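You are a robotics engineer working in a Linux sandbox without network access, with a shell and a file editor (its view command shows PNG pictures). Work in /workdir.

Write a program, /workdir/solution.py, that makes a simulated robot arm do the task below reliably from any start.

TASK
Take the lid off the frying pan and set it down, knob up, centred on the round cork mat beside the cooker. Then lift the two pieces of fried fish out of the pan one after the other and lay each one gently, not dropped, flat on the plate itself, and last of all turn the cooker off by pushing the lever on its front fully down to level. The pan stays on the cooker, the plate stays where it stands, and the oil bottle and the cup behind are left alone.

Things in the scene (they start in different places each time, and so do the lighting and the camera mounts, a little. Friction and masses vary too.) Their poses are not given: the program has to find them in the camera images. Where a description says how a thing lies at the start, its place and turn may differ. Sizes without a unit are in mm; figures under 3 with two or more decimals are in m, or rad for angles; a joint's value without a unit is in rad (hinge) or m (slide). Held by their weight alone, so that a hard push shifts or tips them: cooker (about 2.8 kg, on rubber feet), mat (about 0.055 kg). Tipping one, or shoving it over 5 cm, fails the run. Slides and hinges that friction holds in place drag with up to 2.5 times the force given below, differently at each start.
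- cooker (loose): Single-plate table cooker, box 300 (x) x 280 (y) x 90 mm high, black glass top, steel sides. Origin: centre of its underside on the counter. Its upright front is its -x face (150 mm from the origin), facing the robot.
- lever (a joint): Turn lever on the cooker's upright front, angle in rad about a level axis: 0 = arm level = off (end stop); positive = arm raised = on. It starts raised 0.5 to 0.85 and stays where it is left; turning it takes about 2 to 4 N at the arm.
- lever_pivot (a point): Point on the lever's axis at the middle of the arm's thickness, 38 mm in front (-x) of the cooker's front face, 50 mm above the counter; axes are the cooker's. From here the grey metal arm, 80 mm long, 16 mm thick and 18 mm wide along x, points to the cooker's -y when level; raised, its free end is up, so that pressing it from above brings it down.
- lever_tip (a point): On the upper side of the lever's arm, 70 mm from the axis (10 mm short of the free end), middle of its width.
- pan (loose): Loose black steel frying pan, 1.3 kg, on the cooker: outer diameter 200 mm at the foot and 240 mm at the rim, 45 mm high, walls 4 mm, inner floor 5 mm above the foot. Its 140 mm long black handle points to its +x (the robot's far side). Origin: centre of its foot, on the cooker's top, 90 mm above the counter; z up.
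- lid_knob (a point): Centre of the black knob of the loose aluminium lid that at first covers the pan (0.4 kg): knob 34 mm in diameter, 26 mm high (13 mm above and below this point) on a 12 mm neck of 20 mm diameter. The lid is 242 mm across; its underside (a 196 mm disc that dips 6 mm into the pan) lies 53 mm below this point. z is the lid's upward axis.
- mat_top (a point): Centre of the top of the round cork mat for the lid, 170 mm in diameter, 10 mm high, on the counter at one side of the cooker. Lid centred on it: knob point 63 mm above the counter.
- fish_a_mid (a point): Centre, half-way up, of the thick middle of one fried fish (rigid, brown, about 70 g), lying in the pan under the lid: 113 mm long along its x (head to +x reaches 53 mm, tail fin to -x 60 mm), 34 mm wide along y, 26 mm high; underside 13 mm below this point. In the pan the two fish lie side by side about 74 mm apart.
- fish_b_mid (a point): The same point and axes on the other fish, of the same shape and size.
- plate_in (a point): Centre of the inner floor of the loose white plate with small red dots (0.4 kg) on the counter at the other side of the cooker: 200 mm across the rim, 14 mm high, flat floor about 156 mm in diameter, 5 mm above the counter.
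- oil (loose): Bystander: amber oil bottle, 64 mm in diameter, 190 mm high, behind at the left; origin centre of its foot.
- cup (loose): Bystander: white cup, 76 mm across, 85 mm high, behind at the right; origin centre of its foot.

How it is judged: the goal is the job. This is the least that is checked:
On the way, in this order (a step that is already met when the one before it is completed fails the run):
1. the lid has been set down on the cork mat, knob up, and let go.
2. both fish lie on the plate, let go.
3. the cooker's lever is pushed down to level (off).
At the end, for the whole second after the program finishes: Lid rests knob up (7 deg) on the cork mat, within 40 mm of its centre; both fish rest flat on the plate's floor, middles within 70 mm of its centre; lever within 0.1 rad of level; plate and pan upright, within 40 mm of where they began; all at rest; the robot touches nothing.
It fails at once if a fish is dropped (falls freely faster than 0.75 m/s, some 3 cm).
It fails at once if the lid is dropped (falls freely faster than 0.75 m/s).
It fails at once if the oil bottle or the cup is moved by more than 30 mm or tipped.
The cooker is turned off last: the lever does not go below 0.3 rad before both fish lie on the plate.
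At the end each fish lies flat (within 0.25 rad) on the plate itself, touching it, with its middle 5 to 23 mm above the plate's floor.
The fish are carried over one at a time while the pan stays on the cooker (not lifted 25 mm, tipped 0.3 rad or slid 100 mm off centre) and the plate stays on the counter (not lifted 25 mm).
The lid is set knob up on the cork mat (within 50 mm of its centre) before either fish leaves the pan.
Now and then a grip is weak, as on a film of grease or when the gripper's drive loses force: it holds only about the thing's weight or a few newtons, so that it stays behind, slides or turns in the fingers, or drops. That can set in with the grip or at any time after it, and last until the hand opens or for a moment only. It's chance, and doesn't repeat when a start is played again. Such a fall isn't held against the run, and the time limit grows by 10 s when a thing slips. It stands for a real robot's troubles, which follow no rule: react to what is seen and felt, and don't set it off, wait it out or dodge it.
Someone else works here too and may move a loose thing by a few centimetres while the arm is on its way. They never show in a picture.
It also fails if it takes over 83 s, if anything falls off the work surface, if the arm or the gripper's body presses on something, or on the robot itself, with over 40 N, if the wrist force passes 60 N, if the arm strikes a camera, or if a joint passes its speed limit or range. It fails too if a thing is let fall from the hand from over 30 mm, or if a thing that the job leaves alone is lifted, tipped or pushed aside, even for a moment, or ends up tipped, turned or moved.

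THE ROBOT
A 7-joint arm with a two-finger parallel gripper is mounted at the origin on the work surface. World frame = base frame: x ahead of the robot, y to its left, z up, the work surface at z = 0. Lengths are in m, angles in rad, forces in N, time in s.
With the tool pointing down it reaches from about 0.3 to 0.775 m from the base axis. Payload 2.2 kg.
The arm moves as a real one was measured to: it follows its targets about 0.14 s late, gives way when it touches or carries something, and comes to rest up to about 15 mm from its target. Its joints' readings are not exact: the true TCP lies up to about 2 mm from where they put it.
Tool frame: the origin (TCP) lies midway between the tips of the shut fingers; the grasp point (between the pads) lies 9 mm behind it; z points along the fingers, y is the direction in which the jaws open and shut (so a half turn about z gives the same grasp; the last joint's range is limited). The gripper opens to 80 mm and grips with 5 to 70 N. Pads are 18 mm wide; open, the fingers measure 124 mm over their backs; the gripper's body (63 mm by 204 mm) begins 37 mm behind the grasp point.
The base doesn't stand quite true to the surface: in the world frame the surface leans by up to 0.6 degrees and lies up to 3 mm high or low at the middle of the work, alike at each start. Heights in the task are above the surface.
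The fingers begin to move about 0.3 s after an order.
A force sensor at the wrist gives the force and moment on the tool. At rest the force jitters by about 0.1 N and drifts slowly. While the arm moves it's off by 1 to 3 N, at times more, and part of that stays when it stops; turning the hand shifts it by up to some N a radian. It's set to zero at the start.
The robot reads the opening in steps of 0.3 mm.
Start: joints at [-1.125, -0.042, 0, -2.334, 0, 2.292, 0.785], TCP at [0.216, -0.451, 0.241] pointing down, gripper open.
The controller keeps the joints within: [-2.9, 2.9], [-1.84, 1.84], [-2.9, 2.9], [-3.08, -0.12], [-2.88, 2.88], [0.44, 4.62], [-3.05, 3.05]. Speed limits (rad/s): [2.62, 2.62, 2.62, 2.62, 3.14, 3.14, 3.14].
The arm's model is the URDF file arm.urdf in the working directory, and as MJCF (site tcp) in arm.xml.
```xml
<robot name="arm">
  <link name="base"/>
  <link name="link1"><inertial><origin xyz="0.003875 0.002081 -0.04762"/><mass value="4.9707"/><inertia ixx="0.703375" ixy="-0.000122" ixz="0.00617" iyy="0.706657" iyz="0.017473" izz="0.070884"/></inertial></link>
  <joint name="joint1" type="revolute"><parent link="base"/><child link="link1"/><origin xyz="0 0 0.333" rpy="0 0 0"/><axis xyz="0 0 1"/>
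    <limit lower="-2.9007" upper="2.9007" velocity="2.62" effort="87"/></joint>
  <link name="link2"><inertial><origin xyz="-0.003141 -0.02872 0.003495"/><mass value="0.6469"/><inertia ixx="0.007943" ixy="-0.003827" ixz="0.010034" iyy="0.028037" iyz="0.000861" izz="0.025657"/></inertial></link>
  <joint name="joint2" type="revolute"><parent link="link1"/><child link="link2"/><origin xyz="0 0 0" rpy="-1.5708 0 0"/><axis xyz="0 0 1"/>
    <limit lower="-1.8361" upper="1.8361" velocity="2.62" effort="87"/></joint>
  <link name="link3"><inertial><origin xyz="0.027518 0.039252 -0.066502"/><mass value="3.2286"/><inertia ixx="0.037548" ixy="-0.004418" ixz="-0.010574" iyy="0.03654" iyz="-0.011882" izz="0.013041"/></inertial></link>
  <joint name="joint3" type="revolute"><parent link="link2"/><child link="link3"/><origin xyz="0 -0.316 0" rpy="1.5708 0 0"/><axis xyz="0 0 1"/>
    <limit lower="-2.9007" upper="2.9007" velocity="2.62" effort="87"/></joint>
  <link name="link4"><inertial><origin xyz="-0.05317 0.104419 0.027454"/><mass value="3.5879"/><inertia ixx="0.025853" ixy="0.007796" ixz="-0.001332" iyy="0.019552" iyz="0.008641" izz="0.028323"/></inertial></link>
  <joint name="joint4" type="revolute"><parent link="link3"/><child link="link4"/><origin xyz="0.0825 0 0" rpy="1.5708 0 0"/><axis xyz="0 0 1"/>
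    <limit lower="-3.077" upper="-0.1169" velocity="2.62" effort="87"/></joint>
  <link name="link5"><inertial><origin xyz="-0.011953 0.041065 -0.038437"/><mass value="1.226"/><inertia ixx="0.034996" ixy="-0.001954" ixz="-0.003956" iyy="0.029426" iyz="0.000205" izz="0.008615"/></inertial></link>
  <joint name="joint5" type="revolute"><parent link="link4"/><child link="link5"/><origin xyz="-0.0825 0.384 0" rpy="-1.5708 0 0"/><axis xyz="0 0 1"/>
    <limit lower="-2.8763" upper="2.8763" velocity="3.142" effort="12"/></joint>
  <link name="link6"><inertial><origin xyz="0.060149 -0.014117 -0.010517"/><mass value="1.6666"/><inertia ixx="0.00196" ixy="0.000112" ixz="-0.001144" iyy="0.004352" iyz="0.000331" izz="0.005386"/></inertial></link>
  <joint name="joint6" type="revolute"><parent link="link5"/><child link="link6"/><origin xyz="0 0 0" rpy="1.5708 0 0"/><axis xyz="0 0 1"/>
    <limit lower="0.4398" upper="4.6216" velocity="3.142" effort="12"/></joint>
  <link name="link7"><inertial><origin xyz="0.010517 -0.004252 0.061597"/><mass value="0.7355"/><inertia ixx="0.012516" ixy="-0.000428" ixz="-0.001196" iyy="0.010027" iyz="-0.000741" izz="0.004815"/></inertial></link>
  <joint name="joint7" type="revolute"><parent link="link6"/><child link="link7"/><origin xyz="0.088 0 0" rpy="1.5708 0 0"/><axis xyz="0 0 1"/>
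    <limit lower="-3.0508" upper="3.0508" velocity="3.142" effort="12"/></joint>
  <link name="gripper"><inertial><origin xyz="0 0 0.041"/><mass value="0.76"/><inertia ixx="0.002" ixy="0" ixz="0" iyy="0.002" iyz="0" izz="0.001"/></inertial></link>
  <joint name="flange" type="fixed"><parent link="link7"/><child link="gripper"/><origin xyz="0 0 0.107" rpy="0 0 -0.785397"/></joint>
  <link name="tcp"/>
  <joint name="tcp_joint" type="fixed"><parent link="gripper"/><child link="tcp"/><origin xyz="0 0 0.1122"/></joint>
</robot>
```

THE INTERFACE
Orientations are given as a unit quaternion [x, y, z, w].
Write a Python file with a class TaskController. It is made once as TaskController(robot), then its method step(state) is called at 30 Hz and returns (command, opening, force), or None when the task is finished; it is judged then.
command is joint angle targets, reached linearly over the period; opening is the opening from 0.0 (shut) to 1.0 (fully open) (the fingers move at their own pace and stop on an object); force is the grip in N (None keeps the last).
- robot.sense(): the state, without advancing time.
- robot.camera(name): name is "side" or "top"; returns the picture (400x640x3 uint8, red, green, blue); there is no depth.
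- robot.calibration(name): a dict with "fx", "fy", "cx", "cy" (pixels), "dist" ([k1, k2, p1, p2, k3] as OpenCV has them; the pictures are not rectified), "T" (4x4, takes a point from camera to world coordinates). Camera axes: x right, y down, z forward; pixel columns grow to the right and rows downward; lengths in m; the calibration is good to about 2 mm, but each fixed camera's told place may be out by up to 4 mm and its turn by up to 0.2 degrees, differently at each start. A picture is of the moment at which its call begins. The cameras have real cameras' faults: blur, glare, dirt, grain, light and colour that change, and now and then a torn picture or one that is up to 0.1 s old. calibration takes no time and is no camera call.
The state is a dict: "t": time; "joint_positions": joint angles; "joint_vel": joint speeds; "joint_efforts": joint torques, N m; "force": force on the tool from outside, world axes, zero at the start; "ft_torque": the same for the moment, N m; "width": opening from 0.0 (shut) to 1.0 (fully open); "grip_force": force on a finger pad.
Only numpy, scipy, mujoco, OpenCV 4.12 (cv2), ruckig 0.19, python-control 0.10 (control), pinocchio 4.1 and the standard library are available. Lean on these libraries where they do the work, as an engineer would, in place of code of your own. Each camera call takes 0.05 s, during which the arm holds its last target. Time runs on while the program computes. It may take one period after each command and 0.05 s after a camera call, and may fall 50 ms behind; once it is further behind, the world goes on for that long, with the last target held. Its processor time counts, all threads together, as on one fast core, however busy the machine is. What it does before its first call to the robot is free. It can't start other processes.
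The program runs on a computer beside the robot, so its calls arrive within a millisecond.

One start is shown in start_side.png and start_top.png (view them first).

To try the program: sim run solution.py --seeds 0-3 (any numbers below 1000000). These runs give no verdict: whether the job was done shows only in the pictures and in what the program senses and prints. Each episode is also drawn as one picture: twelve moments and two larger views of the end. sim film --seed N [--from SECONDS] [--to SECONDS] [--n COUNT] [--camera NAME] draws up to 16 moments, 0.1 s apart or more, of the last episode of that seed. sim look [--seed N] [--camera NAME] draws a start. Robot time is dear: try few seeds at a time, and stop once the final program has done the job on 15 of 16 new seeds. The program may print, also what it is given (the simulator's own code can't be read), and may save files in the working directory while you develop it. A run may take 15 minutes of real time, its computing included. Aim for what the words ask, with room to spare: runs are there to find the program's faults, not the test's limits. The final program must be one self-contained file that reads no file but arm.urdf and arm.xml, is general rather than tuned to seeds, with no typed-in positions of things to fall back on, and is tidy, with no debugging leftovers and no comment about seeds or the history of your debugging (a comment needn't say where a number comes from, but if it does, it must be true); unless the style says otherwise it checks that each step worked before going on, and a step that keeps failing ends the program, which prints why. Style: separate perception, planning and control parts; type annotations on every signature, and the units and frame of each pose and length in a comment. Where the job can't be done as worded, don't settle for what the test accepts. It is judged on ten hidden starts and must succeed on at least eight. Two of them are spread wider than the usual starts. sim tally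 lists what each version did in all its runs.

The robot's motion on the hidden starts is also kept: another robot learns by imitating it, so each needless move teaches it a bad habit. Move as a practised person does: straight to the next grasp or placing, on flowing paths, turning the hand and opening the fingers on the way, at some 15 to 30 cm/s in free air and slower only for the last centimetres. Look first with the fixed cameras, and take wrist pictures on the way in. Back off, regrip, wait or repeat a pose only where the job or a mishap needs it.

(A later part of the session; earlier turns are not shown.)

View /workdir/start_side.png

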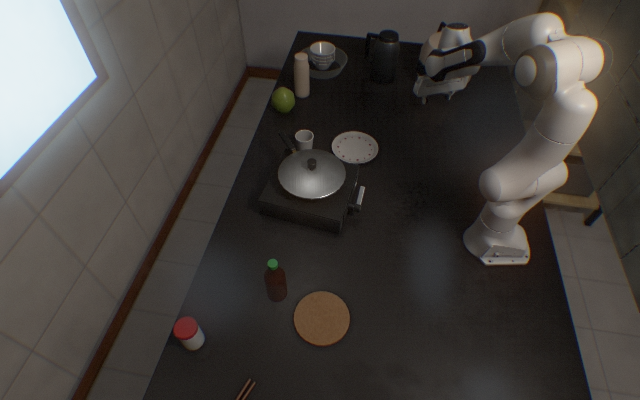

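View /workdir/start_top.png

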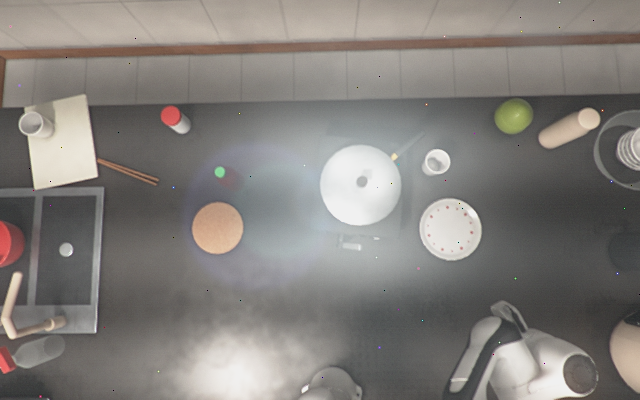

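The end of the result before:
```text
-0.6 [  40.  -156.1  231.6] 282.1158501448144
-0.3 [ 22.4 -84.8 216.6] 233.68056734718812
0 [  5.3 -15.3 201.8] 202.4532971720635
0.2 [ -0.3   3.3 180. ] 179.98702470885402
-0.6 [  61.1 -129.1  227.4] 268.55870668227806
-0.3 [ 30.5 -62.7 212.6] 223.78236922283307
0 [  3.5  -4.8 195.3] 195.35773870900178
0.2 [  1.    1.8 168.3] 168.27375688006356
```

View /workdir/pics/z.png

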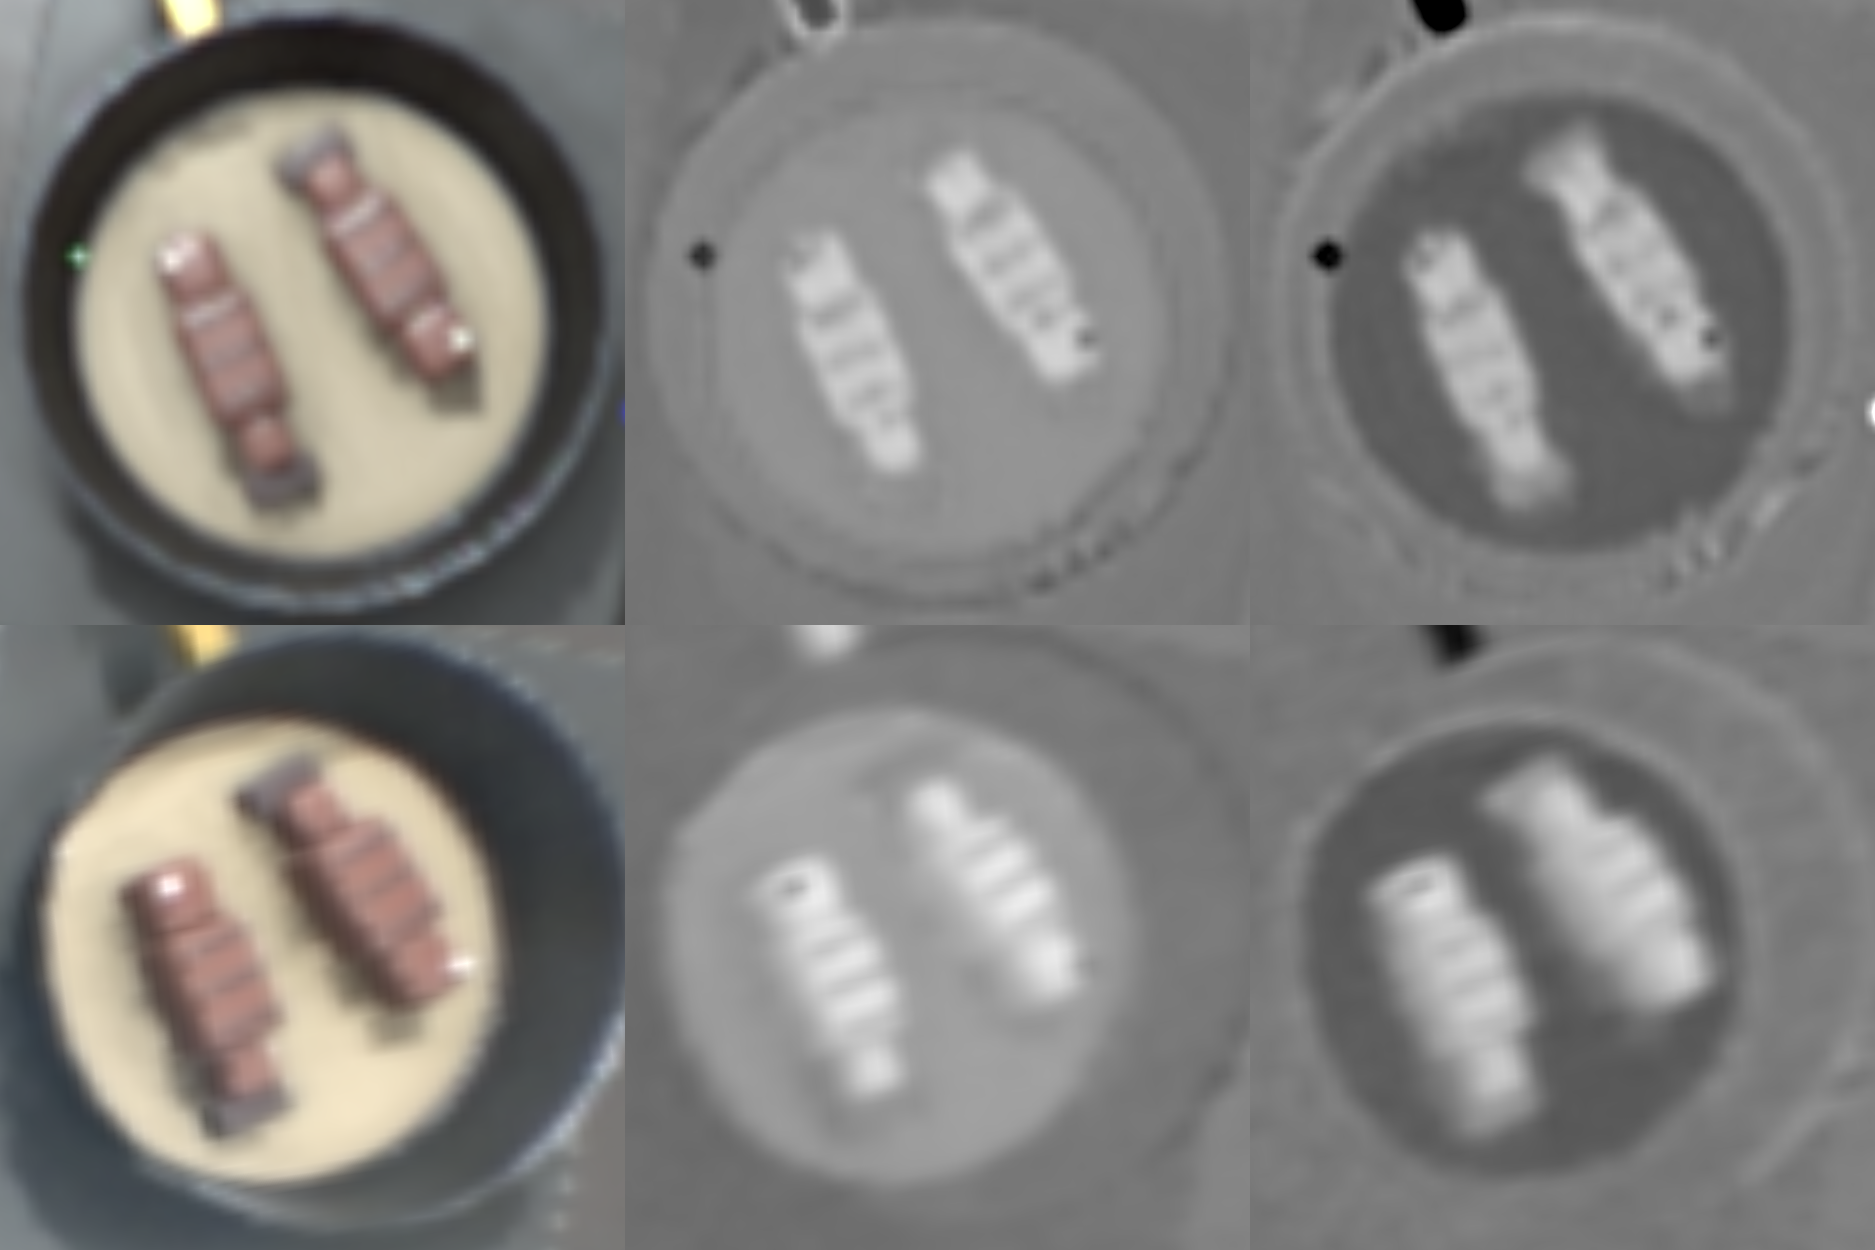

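```bash
cd /workdir; cat > src/a_head.py <<'E'
"""Lid to the cork mat, both fish to the plate, cooker off.

Lengths are in m, angles in rad, forces in N and times in s. Points are in the world (base) frame unless a
comment says otherwise. A "pose" is [x, y, z, yaw, pitch, roll] in the world frame, turned about z, then the new y,
then the new x. The hand's pose is that of its TCP; with all angles zero it points down and its jaws move along y.
"""
from __future__ import annotations

import itertools
from collections import deque
from dataclasses import dataclass, field
from typing import Any, Callable, Generator, Sequence

import cv2
import mujoco
import numpy as np
from scipy.spatial.transform import Rotation

Array = np.ndarray
State = dict[str, Any]
Blocker = tuple[Array, float]  # what hides the view: the hull of some points (m, world), swollen by a radius (m)

PERIOD = 1 / 30  # s
UP = np.array([0.0, 0.0, 1.0])

# Sizes (m). Heights called TOP or FLOOR are above the counter.
COOKER_HALF = (0.15, 0.14)  # along the cooker's x and y
COOKER_TOP = 0.09
PAN_RADIUS = 0.12
PAN_FLOOR_RADIUS = 0.096
PAN_FLOOR = 0.095
PAN_TOP = 0.135
LID_RADIUS = 0.121
LID_RIM = 0.008  # rim above the lid's underside
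LID_DIP = 0.006  # underside below the pan's rim
KNOB_RISE = 0.045  # knob centre above the lid's rim
KNOB_WIDTH = 0.034
MAT_RADIUS = 0.085
MAT_TOP = 0.01
PLATE_RADIUS = 0.1
PLATE_FLOOR_RADIUS = 0.078
PLATE_FLOOR = 0.005
PLATE_TOP = 0.014
FISH_HALF_LENGTH = 0.06
FISH_WIDTH = 0.034
FISH_HEIGHT = 0.026
LEVER_LENGTH = 0.08
LEVER_HALF_THICKNESS = 0.008
PIVOT_AHEAD = 0.188  # lever pivot in front of the cooker's centre
PIVOT_HEIGHT = 0.05
BOTTLE_RADIUS = 0.032
BOTTLE_TOP = 0.19
CUP_RADIUS = 0.038
CUP_TOP = 0.085
PAD_RISE = 0.009  # grasp point behind the TCP
PALM_RISE = 0.046  # underside of the gripper's body behind the TCP
FULL_OPENING = 0.08


class StepFailed(Exception):
    """A step of the job cannot be completed; the message says why."""


def make_pose(point: Sequence[float], yaw: float = 0.0, pitch: float = 0.0, roll: float = 0.0) -> Array:
    """Pose from a point (m, world) and angles (rad)."""
    return np.array([*point, yaw, pitch, roll])


def rotation_of(pose: Array) -> Array:
    """Body-to-world rotation matrix of a pose, or one for each row of poses."""
    return Rotation.from_euler("ZYX", pose[..., 3:6]).as_matrix()


def heading(yaw: float | Array) -> Array:
    """Level unit vector(s) at yaw (rad) from world x."""
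    return np.stack([np.cos(yaw), np.sin(yaw), np.zeros_like(yaw)], axis=-1)


def level_distance(a: Array, b: Array) -> Array:
    """Distance (m) between points or poses, seen from above."""
    return np.linalg.norm(a[..., :2] - b[..., :2], axis=-1)
E
cat > src/b_perception.py <<'E'


# ---------------------------------------------------------------------------------------------------------------
# Perception: every thing is found by laying its known outline over the edges in the two cameras' pictures
# ---------------------------------------------------------------------------------------------------------------

CAMERAS = ("top", "side")
WORK_CENTRE = np.array([0.53, 0.0])  # m, world: middle of the area that is searched
WORK_HALF = (0.33, 0.62)  # m along world x and y
GOOD_MATCH = 0.42  # least Sighting.quality that counts as found
ENOUGH_IN_VIEW = 0.25  # least share of an outline that must be in view

# Channel name: weights of red, green and blue; blur (pixels); edge step (grey levels) that counts as half a match.
CHANNELS = {
    "light": ((1 / 3, 1 / 3, 1 / 3), 0.7, 20.0),
    "cork": ((1.3, 0.0, -1.0), 0.9, 15.0),
    "red": ((1.0, -1.0, 0.0), 1.1, 5.0),
    "green": ((-1.0, 1.0, 0.0), 1.0, 10.0),
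}


class Camera:
    """A fixed camera with lens distortion."""

    def __init__(self, name: str, calibration: dict[str, Any]) -> None:
        self.name = name
        self.focal = np.array([calibration["fx"], calibration["fy"]])  # pixels
        self.centre = np.array([calibration["cx"], calibration["cy"]])  # pixels
        self.distortion = np.array(calibration["dist"], float)
        self.rotation = np.array(calibration["T"])[:3, :3]  # camera to world
        self.origin = np.array(calibration["T"])[:3, 3]  # m, world

    def project(self, points: Array) -> Array:
        """Pixels of points (m, world); cv2.projectPoints is too slow for whole grids, as it adds Jacobians."""
        local = (points - self.origin) @ self.rotation
        x, y = local[..., 0] / local[..., 2], local[..., 1] / local[..., 2]
        k1, k2, p1, p2, k3 = self.distortion
        r2 = x * x + y * y
        radial = 1 + r2 * (k1 + r2 * (k2 + r2 * k3))
        u = x * radial + 2 * p1 * x * y + p2 * (r2 + 2 * x * x)
        v = y * radial + p1 * (r2 + 2 * y * y) + 2 * p2 * x * y
        return (np.stack([u, v], axis=-1) * self.focal + self.centre).astype(np.float32)

    def onto_level(self, points: Array, z: float) -> Array:
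        """Where the lines of sight through points (m, world) meet the level plane at height z (m)."""
        rays = points - self.origin
        return self.origin + rays * (z - self.origin[2]) / rays[..., 2:]

    def clear_mask(self, blockers: Sequence[Blocker]) -> Array:
        """Picture that is 1 where no blocker is in the way and 0 elsewhere."""
        mask = np.ones((400, 640), np.uint8)
        for points, radius in blockers:
            hull = cv2.convexHull(np.clip(self.project(points), -2000, 2000).round().astype(np.int32))
            depth = max(((points - self.origin) @ self.rotation[:, 2]).min(), 0.2)
            cv2.fillConvexPoly(mask, hull, 0)
            cv2.polylines(mask, [hull], True, 0, int(2 * radius * self.focal[0] / depth) + 1)
        return mask

    def share_in_view(self, points: Array, blockers: Sequence[Blocker]) -> float:
        """Share of the points (m, world) that no blocker hides."""
        return float(cv2.remap(self.clear_mask(blockers), self.project(points[None]), None, cv2.INTER_NEAREST).mean())


def level_grid(centre: Array, half: Sequence[float], z: float, step: float) -> Array:
    """Points (m, world) of a level grid at height z, rows along x and columns along y."""
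    xs, ys = (centre[i] + step * np.arange(-round(half[i] / step), round(half[i] / step) + 1) for i in (0, 1))
    return np.stack(np.broadcast_arrays(xs[:, None], ys[None, :], z), axis=-1)


class View:
    """One picture, white-balanced on the counter, and the part of it that is not hidden."""

    def __init__(self, camera: Camera, picture: Array, blockers: Sequence[Blocker]) -> None:
        self.camera = camera
        self.picture = picture.astype(np.float32)
        self.clear = camera.clear_mask(blockers)
        counter = camera.project(level_grid(WORK_CENTRE, WORK_HALF, 0.0, 0.025))
        colours = cv2.remap(self.picture, counter, None, cv2.INTER_LINEAR).reshape(-1, 3) + 5.0
        self.white = np.median(colours / colours.mean(axis=1, keepdims=True), axis=0)
        self.channels: dict[str, Array] = {}

    def sample(self, channel: str, points: Array) -> tuple[Array, Array]:
        """A channel's values at a 2-D array of points (m, world), and which of the points are in view."""
        if channel not in self.channels:
            weights, blur, _ = CHANNELS[channel]
            mixed = cv2.transform(self.picture, (np.array(weights) / self.white)[None])
            self.channels[channel] = cv2.GaussianBlur(mixed, (0, 0), blur)
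        pixels = self.camera.project(points)
        return (cv2.remap(self.channels[channel], pixels, None, cv2.INTER_LINEAR, borderMode=cv2.BORDER_REPLICATE),
                cv2.remap(self.clear, pixels, None, cv2.INTER_NEAREST))


@dataclass(frozen=True)
class Outline:
    """Edge of a thing that is brighter inside than outside in one channel."""

    channel: str
    edges: dict[str, Array]  # for each camera, rows of point and outward step (m, the thing's own frame)
    grid_step: float  # m, for the search
    free: tuple[float, ...]  # first step (m, rad) of the fit for each pose entry, 0 where the entry is known

    def points(self, camera: str, pose: Array) -> Array:
        """The outline (m, world) of the thing at a pose."""
        return pose[:3] + self.edges[camera][:, :3] @ rotation_of(pose).T


def disc_outline(channel: str, radius: float, step: float = 0.004) -> Outline:
    """A level circle about the origin; step (m) reaches across its edge."""
    outward = heading(np.linspace(0, 2 * np.pi, 60, endpoint=False))
    edge = np.hstack([radius * outward, step * outward])
    return Outline(channel, dict.fromkeys(CAMERAS, edge), 0.005, (0.002, 0.002, 0, 0, 0, 0))


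def fish_outline() -> Outline:
    """The red-brown body without its dark tail fin, taken as alike at both ends; origin at its middle."""
    flank = [(0.042, 0.011), (0.034, 0.012), (0.02, 0.016), (0.012, 0.017), (0.004, 0.017)]
    rows = [(a * x, b * y, 0.006, 0, b * 0.005, 0) for x, y in flank for a in (-1, 1) for b in (-1, 1)]
    rows += [(a * 0.05, y, 0.004, a * 0.005, 0, 0) for y in (-0.006, -0.002, 0.002, 0.006) for a in (-1, 1)]
    return Outline("red", dict.fromkeys(CAMERAS, np.array(rows)), 0.004, (0.002, 0.002, 0, 0.06, 0, 0))


def lever_outline() -> Outline:
    """The bright part of the lever's arm; origin at the pivot, roll = minus the lever's angle."""
    top, step, across = LEVER_HALF_THICKNESS, 0.0035, (-0.005, 0.0, 0.005)
    rows = [(a * 0.009, -s, top, a * step, 0, 0) for s in np.linspace(0.02, 0.074, 6) for a in (-1, 1)]
    rows += [(x, -0.014, top, 0, step, 0) for x in across]
    upper_end = [(x, -LEVER_LENGTH, top, 0, -step, 0) for x in across]
    lower_end = [(x, -LEVER_LENGTH, -top, 0, -0.7 * step, -0.7 * step) for x in across]  # end face seen from above
    return Outline("light", {"top": np.array(rows + lower_end), "side": np.array(rows + upper_end)}, 0.003,
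                   (0.002, 0.002, 0, 0.05, 0, 0.06))


LID = disc_outline("light", LID_RADIUS)
MAT = disc_outline("cork", MAT_RADIUS)
PLATE = disc_outline("light", PLATE_RADIUS)
PAN = disc_outline("light", PAN_FLOOR_RADIUS - 0.002)  # the pale oil on its floor
CUP = disc_outline("light", CUP_RADIUS)
BOTTLE = disc_outline("green", 0.015)  # its cap
FISH = fish_outline()
LEVER = lever_outline()


@dataclass(frozen=True)
class Sighting:
    """Best fit of an outline."""

    pose: Array
    quality: float  # mean match, 0 to 1, along the part that is in view
    in_view: float  # that part's share, summed over the views

    @property
    def found(self) -> bool:
        return self.quality >= GOOD_MATCH and self.in_view >= ENOUGH_IN_VIEW


def match(views: Sequence[View], outline: Outline, poses: Array) -> tuple[Array, Array]:
    """For each pose, the outline's match and its share in view, both summed over the views."""
    total, in_view = np.zeros(len(poses)), np.zeros(len(poses))
    to_world = rotation_of(poses).transpose(0, 2, 1)
    for view in views:
        edge = view.camera.name
        points, outward = poses[:, None, :3] + outline.edges[edge][:, :3] @ to_world, outline.edges[edge][:, 3:] @ to_world
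        inside, inside_clear = view.sample(outline.channel, points - outward)
        outside, outside_clear = view.sample(outline.channel, points + outward)
        step, clear = inside - outside, inside_clear * outside_clear
        total += (clear * step / (np.abs(step) + CHANNELS[outline.channel][2])).mean(axis=1)
        in_view += clear.mean(axis=1)
    return total, in_view


def fit(views: Sequence[View], outline: Outline, pose: Array, free: Sequence[float] | None = None) -> Sighting:
    """Improve a pose by pattern search; `free` replaces the outline's own first steps (m, rad)."""
    pattern = np.array(list(itertools.product(*[(0, -step, step) if step else (0,) for step in free or outline.free])))
    scale = 1.0
    for _ in range(25):
        total, in_view = match(views, outline, pose + scale * pattern)
        best = int(np.argmax(total / (in_view + 0.2)))
        pose = pose + scale * pattern[best]
        if best == 0:
            scale /= 2
            if scale < 0.1:
                break
    return Sighting(pose, total[best] / max(in_view[best], 1e-3), in_view[best])


def edge_directions(view: View, channel: str, grid: Array) -> list[Array]:
    """x and y parts of the brightness gradient over a level grid, scaled to about 1 on any clear edge."""
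    values, clear = view.sample(channel, grid)
    along_x, along_y = np.gradient(cv2.GaussianBlur(values, (0, 0), 0.7))
    size = np.hypot(along_x, along_y)
    weight = clear / (size + 2 * np.median(size) + 0.1 * CHANNELS[channel][2])
    return [along_x * weight, along_y * weight]


def edge_kernels(camera: Camera, outline: Outline, pose: Array, reach: int) -> Array:
    """The x and y gradients the outline should leave on the level grid through its pose, `reach` cells each way."""
    edge, to_world = outline.edges[camera.name], rotation_of(pose).T
    points = camera.onto_level(pose[:3] + edge[:, :3] @ to_world, pose[2])
    inward = (camera.onto_level(pose[:3] + (edge[:, :3] - edge[:, 3:]) @ to_world, pose[2]) - points)[:, :2]
    cells = np.clip(np.round((points - pose[:3])[:, :2] / outline.grid_step), -reach, reach).astype(int) + reach
    kernels = np.zeros((2 * reach + 1, 2 * reach + 1, 2), np.float32)
    np.add.at(kernels, tuple(cells.T), inward / np.linalg.norm(inward, axis=1, keepdims=True) / len(edge))
    return kernels.transpose(2, 0, 1)


def search(views: Sequence[View], outline: Outline, centre: Array, half: Sequence[float],
           turns: Sequence[Sequence[float]] = ((0.0, 0.0, 0.0),),
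           allowed: Callable[[Array, Array], Array] | None = None, free: Sequence[float] | None = None) -> Sighting:
    """Best fit within `half` (m along x and y) of a centre (m, world), at its height.

    `turns` lists the yaw, pitch and roll (rad) to start from; allowed(points, turn) can rule places out.
    """
    step = outline.grid_step
    reach = int(np.abs(outline.edges["top"][:, :3]).max() / step) + 8
    grid = level_grid(centre, np.add(half, reach * step), centre[2], step)
    inner = np.s_[reach:-reach, reach:-reach]
    directions = [edge_directions(view, outline.channel, grid) for view in views]
    peaks = []
    for turn in np.array(turns, float):
        votes = sum(cv2.filter2D(field_part, -1, np.ascontiguousarray(kernel))[inner]
                    for view, parts in zip(views, directions)
                    for field_part, kernel in zip(parts, edge_kernels(view.camera, outline, np.r_[centre[:3], turn], reach)))
        if allowed is not None:
            votes = np.where(allowed(grid[inner], turn), votes, -1.0)
        cell = np.unravel_index(np.argmax(votes), votes.shape)
        peaks.append((votes[cell], np.r_[grid[inner][cell], turn]))
    return fit(views, outline, max(peaks, key=lambda peak: peak[0])[1], free)


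def away_from(places: Sequence[Array], distance: float) -> Callable[[Array, Array], Array]:
    """Search rule: keep a distance (m) from some places (m, world)."""
    return lambda points, _: np.all([level_distance(points, place) > distance for place in places], axis=0)


@dataclass(eq=False)
class Thing:
    """What is believed about one thing."""

    outline: Outline
    pose: Array
    confirmed: bool = True  # seen since the hand last moved it

    def track(self, views: Sequence[View], neighbours: Sequence[Array] = ()) -> bool:
        """Look for it near where it was, though not at its neighbours' places (m, world). True if it has moved."""
        turns = [self.pose[3:] + [yaw, 0, 0] for yaw in ((-0.4, -0.2, 0, 0.2, 0.4) if self.outline.free[3] else (0,))]
        sighting = search(views, self.outline, self.pose, (0.055, 0.055), turns, away_from(neighbours, 0.025))
        if not sighting.found:
            return False
        before = fit(views, self.outline, self.pose, np.multiply(self.outline.free, 0.5).tolist())
        stayed = level_distance(before.pose, self.pose) < 0.004 and before.quality > 0.85 * sighting.quality
        moved = not stayed and level_distance(sighting.pose, self.pose) >= 0.004
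        if moved or not self.confirmed:
            self.pose = sighting.pose
        self.confirmed = True
        return bool(moved)


@dataclass
class Scene:
    """Where everything is. The lid's pose is that of its rim, a fish's that of its middle."""

    lid: Thing
    mat: Thing
    plate: Thing
    pan: Thing
    lever: Thing
    cooker_offset: float  # m from the lever's pivot to the cooker's centre, along the cooker's y
    bystanders: list[tuple[Array, float, float]]  # place (m, world), radius and height (m)
    fish: list[Thing] = field(default_factory=list)

    @property
    def cooker(self) -> Array:
        """Pose of the centre of the cooker's top."""
        yaw = self.lever.pose[3]
        centre = self.lever.pose[:3] + PIVOT_AHEAD * heading(yaw) + self.cooker_offset * heading(yaw + np.pi / 2)
        return make_pose([*centre[:2], COOKER_TOP], yaw)

    def ground(self, points: Array) -> Array:
        """Height (m) of what a small thing would lie on at points (m, world)."""
        on_cooker = np.all(np.abs((points[..., :2] - self.cooker[:2]) @ rotation_of(self.cooker)[:2, :2]) < COOKER_HALF, axis=-1)
        return np.select([level_distance(points, self.pan.pose) < PAN_RADIUS, on_cooker,
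                          level_distance(points, self.plate.pose) < PLATE_RADIUS], [PAN_FLOOR, COOKER_TOP, PLATE_FLOOR], 0.0)


def required(sighting: Sighting, name: str) -> Array:
    """Pose of a thing the job cannot do without."""
    if not sighting.found:
        raise StepFailed(f"cannot see the {name} (match {sighting.quality:.2f})")
    return sighting.pose


def align_cameras(views: Sequence[View], things: Sequence[Thing]) -> None:
    """Shift the cameras level, half-way each, until they agree about the things."""
    alone = [[fit([view], thing.outline, thing.pose) for thing in things] for view in views]
    gaps = [b.pose[:2] - a.pose[:2] for a, b in zip(*alone) if a.found and b.found]
    if gaps:
        views[0].camera.origin[:2] += np.median(gaps, axis=0) / 2
        views[1].camera.origin[:2] -= np.median(gaps, axis=0) / 2
    for thing, sightings in zip(things, zip(*alone)):
        thing.pose = fit(views, thing.outline, np.mean([sighting.pose for sighting in sightings], axis=0)).pose


def survey(views: Sequence[View]) -> Scene:
    """Find all that shows at the start."""
    def anywhere(outline: Outline, z: float, taken: Sequence[Thing], distance: float) -> Sighting:
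        return search(views, outline, np.r_[WORK_CENTRE, z], WORK_HALF, allowed=away_from([t.pose for t in taken], distance))

    def under_the_pan(pivots: Array, turn: Array) -> Array:
        offset = (lid.pose[:3] - pivots) @ rotation_of(np.r_[0, 0, 0, turn[0], 0, 0])
        return (np.abs(offset[..., 0] - PIVOT_AHEAD) < 0.035) & (np.abs(offset[..., 1]) < 0.09)

    lid = Thing(LID, required(anywhere(LID, PAN_TOP - LID_DIP + LID_RIM, [], 0.0), "lid"))
    mat = Thing(MAT, required(anywhere(MAT, MAT_TOP - 0.002, [lid], 0.2), "mat"))
    plate = Thing(PLATE, required(anywhere(PLATE, PLATE_TOP - 0.001, [lid, mat], 0.17), "plate"))
    align_cameras(views, [lid, mat, plate])
    turns = [(yaw, 0.0, -angle) for yaw in np.arange(-0.75, 0.76, 0.15) for angle in (0.55, 0.8)]
    front = np.array([lid.pose[0] - 0.85 * PIVOT_AHEAD, lid.pose[1], PIVOT_HEIGHT])
    lever = Thing(LEVER, required(search(views, LEVER, front, (0.08, 0.2), turns, under_the_pan), "lever"))
    bystanders = []
    for outline, z, radius, top in ((BOTTLE, BOTTLE_TOP - 0.008, BOTTLE_RADIUS, BOTTLE_TOP), (CUP, CUP_TOP, CUP_RADIUS, CUP_TOP)):
        sighting = anywhere(outline, z, [lid, mat, plate], 0.125)
        if sighting.quality > 0.6 * GOOD_MATCH:
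            bystanders.append((sighting.pose[:3], radius, top))
    pan = Thing(PAN, make_pose([*lid.pose[:2], PAN_FLOOR]))
    offset = (lid.pose[:3] - lever.pose[:3]) @ heading(lever.pose[3] + np.pi / 2)
    return Scene(lid, mat, plate, pan, lever, offset, bystanders)


def find_fish(views: Sequence[View], scene: Scene, centre: Array, reach: float, taken: Sequence[Array]) -> Sighting:
    """Best fish within `reach` (m) of a centre (m, world), on whatever lies there, other than those at `taken`."""
    turns = [(yaw, 0.0, 0.0) for yaw in np.arange(0, np.pi, np.pi / 14)]
    grid = level_grid(centre, (reach, reach), 0.0, 0.01)
    sightings = []
    for floor in np.unique(scene.ground(grid[level_distance(grid, centre) < reach])):
        def lies_there(points: Array, turn: Array, floor: float = floor) -> Array:
            return (scene.ground(points) == floor) & away_from(taken, 0.028)(points, turn)

        sightings.append(search(views, FISH, np.r_[centre[:2], floor + FISH_HEIGHT / 2], (reach, reach), turns, lies_there))
    return max(sightings, key=lambda sighting: (sighting.found, sighting.quality * min(sighting.in_view, 1.5)))


def find_lid(views: Sequence[View], centre: Array) -> Sighting:
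    """The lid, fallen near a point (m, world): at any height, and tilted if no level pose fits well."""
    tilts = [(0.0, size * np.cos(way), size * np.sin(way)) for size in (0.22, 0.45) for way in np.arange(8) * np.pi / 4]
    sightings: list[Sighting] = []
    for turns in ([(0.0, 0.0, 0.0)], tilts):
        rough = [search(views, LID, np.r_[centre[:2], z], (0.18, 0.18), turns) for z in np.arange(0.012, 0.16, 0.021)]
        for start in sorted(rough, key=lambda sighting: -sighting.quality * sighting.in_view)[:2]:
            sightings.append(fit(views, LID, start.pose, (0.004, 0.004, 0.004, 0, 0.04, 0.04)))
        best = max(sightings, key=lambda sighting: sighting.quality * sighting.in_view)
        if best.quality > 0.68:
            break
    return best
E
cat > dev/t_survey.py <<'E'
import pickle,time,glob
exec(open('src/a_head.py').read()+open('src/b_perception.py').read())
cv2.setNumThreads(1);np.set_printoptions(precision=1,suppress=True,linewidth=200)
for i in range(16):
    d=pickle.load(open(f'data/s{i}.pkl','rb'));im={c:np.median(d[c],0) for c in CAMERAS};t=time.process_time()
    V=[View(Camera(c,d['cal_'+c]),im[c],[]) for c in CAMERAS];S=survey(V);t=time.process_time()-t
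    print(i,'%.2f'%t,*[f"{x.pose[:2]*1e3} {'/'.join('%.2f'%fit([v],x.outline,x.pose).quality for v in V)}" for x in(S.lid,S.mat,S.plate,S.lever)],S.lever.pose[[3,5]]*100,round(S.cooker_offset*1e3),[(b[0][:2]*1e3).round() .tolist()+[round(fit(V,o,make_pose(b[0])).quality,2).item()] for b,o in zip(S.bystanders,(BOTTLE,CUP))])
for n,i in((84342,2),(77138,7),(47648,9),(36958,11)):
    d=pickle.load(open(f'data/s{i}.pkl','rb'));C=[Camera(c,d['cal_'+c]) for c in CAMERAS];S=survey([View(c,np.median(d[c.name],0),[]) for c in C])
    log,pics,cal=pickle.load(open(f'data/lid{n}.pkl','rb'))
    V=[View(c,p,[]) for c,p in zip(C,pics[2][1])];T=[]
    for k in range(3):
        t=time.process_time();s=find_fish(V,S,S.pan.pose,.08,T);T.append(s.pose);t=time.process_time()-t
        print(i,'%.3f'%t,(s.pose[:2]-S.pan.pose[:2])*1e3,'%.2f q %.2f'%(s.pose[3],s.quality),[((f.pose-s.pose)[[0,1,3]]*[1e3,1e3,100],round(f.quality,2).item()) for f in[fit([v],FISH,s.pose) for v in V]])
    for x in(Thing(FISH,T[0]),S.pan,S.lever,S.plate):
        t=time.process_time();print(x.track([View(C[0],pics[3][1][0],[])]),'%.3f'%(time.process_time()-t),end=' ')
    print()
E
OMP_NUM_THREADS=1 python dev/t_survey.py
```

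```text
0 1.75 [676.  -57.1] 0.80/0.68 [ 500.8 -424.4] 0.80/0.71 [393.1 344.9] 0.79/0.87 [484.2  -5.1] 0.77/0.87 [-13.7 -86. ] -25 [[746.0, 301.0, 0.84], [728.0, -316.0, 0.73]]
1 1.18 [682.5 113.5] 0.77/0.75 [ 571.4 -304.1] 0.85/0.77 [538.6 430.4] 0.84/0.87 [492.2 123.5] 0.58/0.84 [ 10.  -88.3] -29 [[719.0, 386.0, 0.87], [723.0, -292.0, 0.72]]
2 1.12 [645.1  31.9] 0.83/0.77 [460.3 431.6] 0.81/0.86 [ 469.2 -432.2] 0.86/0.84 [454.1  75.9] 0.78/0.87 [ -5.6 -86.8] -33 [[736.0, 322.0, 0.84], [758.0, -291.0, 0.74]]
3 1.03 [617.4 -33.1] 0.78/0.72 [ 468.4 -371.1] 0.80/0.73 [376.9 417.8] 0.86/0.88 [437.1  21.1] 0.81/0.87 [ -9.4 -71.8] -37 [[702.0, 312.0, 0.86], [715.0, -302.0, 0.73]]
4 1.24 [628.  -35.6] 0.82/0.75 [526.4 388.6] 0.82/0.82 [ 411.3 -271.1] 0.85/0.81 [450.7  49.9] 0.66/0.80 [-23.1 -50.5] -43 [[693.0, 336.0, 0.85], [744.0, -306.0, 0.75]]
5 1.22 [631.8 100.8] 0.76/0.76 [ 493.6 -299.6] 0.85/0.74 [444.4 447.1] 0.69/0.86 [450.5 141. ] 0.79/0.84 [ -5. -71.] -31 [[716.0, 345.0, 0.87], [723.0, -322.0, 0.71]]
6 1.31 [ 657.  -132.6] 0.82/0.73 [ 466.9 -482.1] 0.81/0.73 [432.8 452.4] 0.87/0.86 [463.2 -71.9] 0.68/0.80 [-12.5 -74.8] -36 [[677.0, 323.0, 0.88], [742.0, -384.0, 0.77]]
7 1.22 [656.4 -22. ] 0.83/0.80 [ 388.2 -420.2] 0.81/0.77 [492.2 322.6] 0.87/0.87 [476.1  40.5] 0.73/0.86 [-18.7 -84.5] -28 [[751.0, 362.0, 0.86], [714.0, -375.0, 0.74]]
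8 1.19 [691.4  -1.4] 0.81/0.74 [598.3 335.6] 0.79/0.75 [ 376.  -413.4] 0.84/0.77 [494.8  42.4] 0.69/0.75 [ -3.1 -62.7] -38 [[770.0, 351.0, 0.81], [735.0, -352.0, 0.74]]
9 1.19 [655.1  34. ] 0.76/0.70 [398.6 407.4] 0.56/0.86 [ 476.5 -433.1] 0.83/0.82 [461.6  19.3] 0.76/0.86 [ 19.4 -64.8] -23 [[749.0, 332.0, 0.83], [720.0, -338.0, 0.66]]
10 1.19 [676.2 -64.6] 0.82/0.59 [472.  375.2] 0.82/0.85 [ 389.1 -449.4] 0.86/0.78 [488.2  -5.4] 0.75/0.83 [ -7.5 -75.5] -45 [[726.0, 335.0, 0.8], [736.0, -283.0, 0.75]]
11 1.24 [ 632.6 -122.2] 0.79/0.72 [ 361.9 -443.6] 0.48/0.75 [420.6 261.4] 0.81/0.86 [474.3 -23.2] 0.50/0.79 [-44.4 -71.7] -21 [[732.0, 299.0, 0.83], [667.0, -369.0, 0.7]]
12 1.23 [679.4  48.9] 0.84/0.72 [ 499.6 -363. ] 0.76/0.76 [595.1 352.8] 0.86/0.83 [489.8 100.6] 0.74/0.73 [ -1.2 -51.2] -49 [[762.0, 318.0, 0.83], [752.0, -280.0, 0.72]]
13 1.22 [633.5 -49.8] 0.72/0.71 [477.8 323.4] 0.77/0.84 [ 472.4 -417.4] 0.81/0.83 [456.5   6.2] 0.73/0.86 [-19.4 -84.5] -21 [[742.0, 289.0, 0.81], [706.0, -356.0, 0.72]]
14 1.18 [625.4 -93.4] 0.76/0.68 [ 372.8 -431.6] 0.84/0.78 [554.2 441.4] 0.85/0.86 [437.6 -34.4] 0.42/0.72 [ -12.5 -102.5] -35 [[710.0, 327.0, 0.8], [686.0, -328.0, 0.75]]
15 1.32 [630.2   1.8] 0.77/0.68 [ 519.4 -405.6] 0.82/0.75 [363.4 430.9] 0.86/0.85 [440.4  53.3] 0.50/0.76 [ -4.4 -66.5] -43 [[739.0, 362.0, 0.8], [679.0, -324.0, 0.58]]
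2 0.328 [29.7 25.7] 2.27 q 0.72 [(array([ 0.5, -1. , -3. ]), 0.72), (array([-1. ,  1. ,  5.3]), 0.73)]
2 0.253 [-23.  -26.8] 2.10 q 0.70 [(array([ 0.5, -1.3, -1.5]), 0.69), (array([-0.2,  2. ,  2.2]), 0.72)]
2 0.287 [11.8 51. ] 2.12 q 0.44 [(array([  3.5,   2. , -19.5]), 0.51), (array([ 0. , -6.8, 18. ]), 0.48)]
False 0.075 False 0.014 False 0.083 False 0.023 
7 0.218 [ 19.  -29.3] 0.56 q 0.70 [(array([-1. , -0.5, -2.3]), 0.73), (array([2.5, 1. , 5.2]), 0.69)]
7 0.276 [-15.   33.2] 0.33 q 0.69 [(array([-3. , -1. ,  2.3]), 0.69), (array([1.2, 2.5, 3.8]), 0.69)]
7 0.268 [14.2 46. ] 0.40 q 0.45 [(array([ 1. , -1.3, -5.2]), 0.43), (array([-1.7,  5.3, 24. ]), 0.51)]
False 0.049 False 0.020 False 0.088 False 0.019 
9 0.248 [-35.3  20.3] 1.10 q 0.68 [(array([2.3, 0.3, 4.5]), 0.72), (array([-1.8,  0.3, -1.5]), 0.66)]
9 0.261 [ 26.  -23.8] 1.02 q 0.71 [(array([ 1.2, -1. , -1.5]), 0.78), (array([-2. ,  2. ,  4.5]), 0.66)]
9 0.262 [-22.2  47.2] 1.10 q 0.48 [(array([ 2.2, -1. ,  5.3]), 0.61), (array([-5. , -0.8,  9.7]), 0.42)]
True 0.056 False 0.021 False 0.074 False 0.020 
11 0.236 [33.3 12.2] 2.13 q 0.68 [(array([-0.5, -1.3, -0.7]), 0.73), (array([0.8, 2.3, 2.2]), 0.64)]
11 0.247 [-30.8 -18. ] 2.05 q 0.61 [(array([ 0.5, -0.5, -1.5]), 0.66), (array([0. , 0.5, 2.2]), 0.58)]
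11 0.273 [46.  -6.5] 2.03 q 0.47 [(array([-0.5, -2. ,  7.5]), 0.54), (array([-12.2,  21. ,  11.2]), 0.64)]
False 0.059 False 0.017 False 0.067 False 0.019
```

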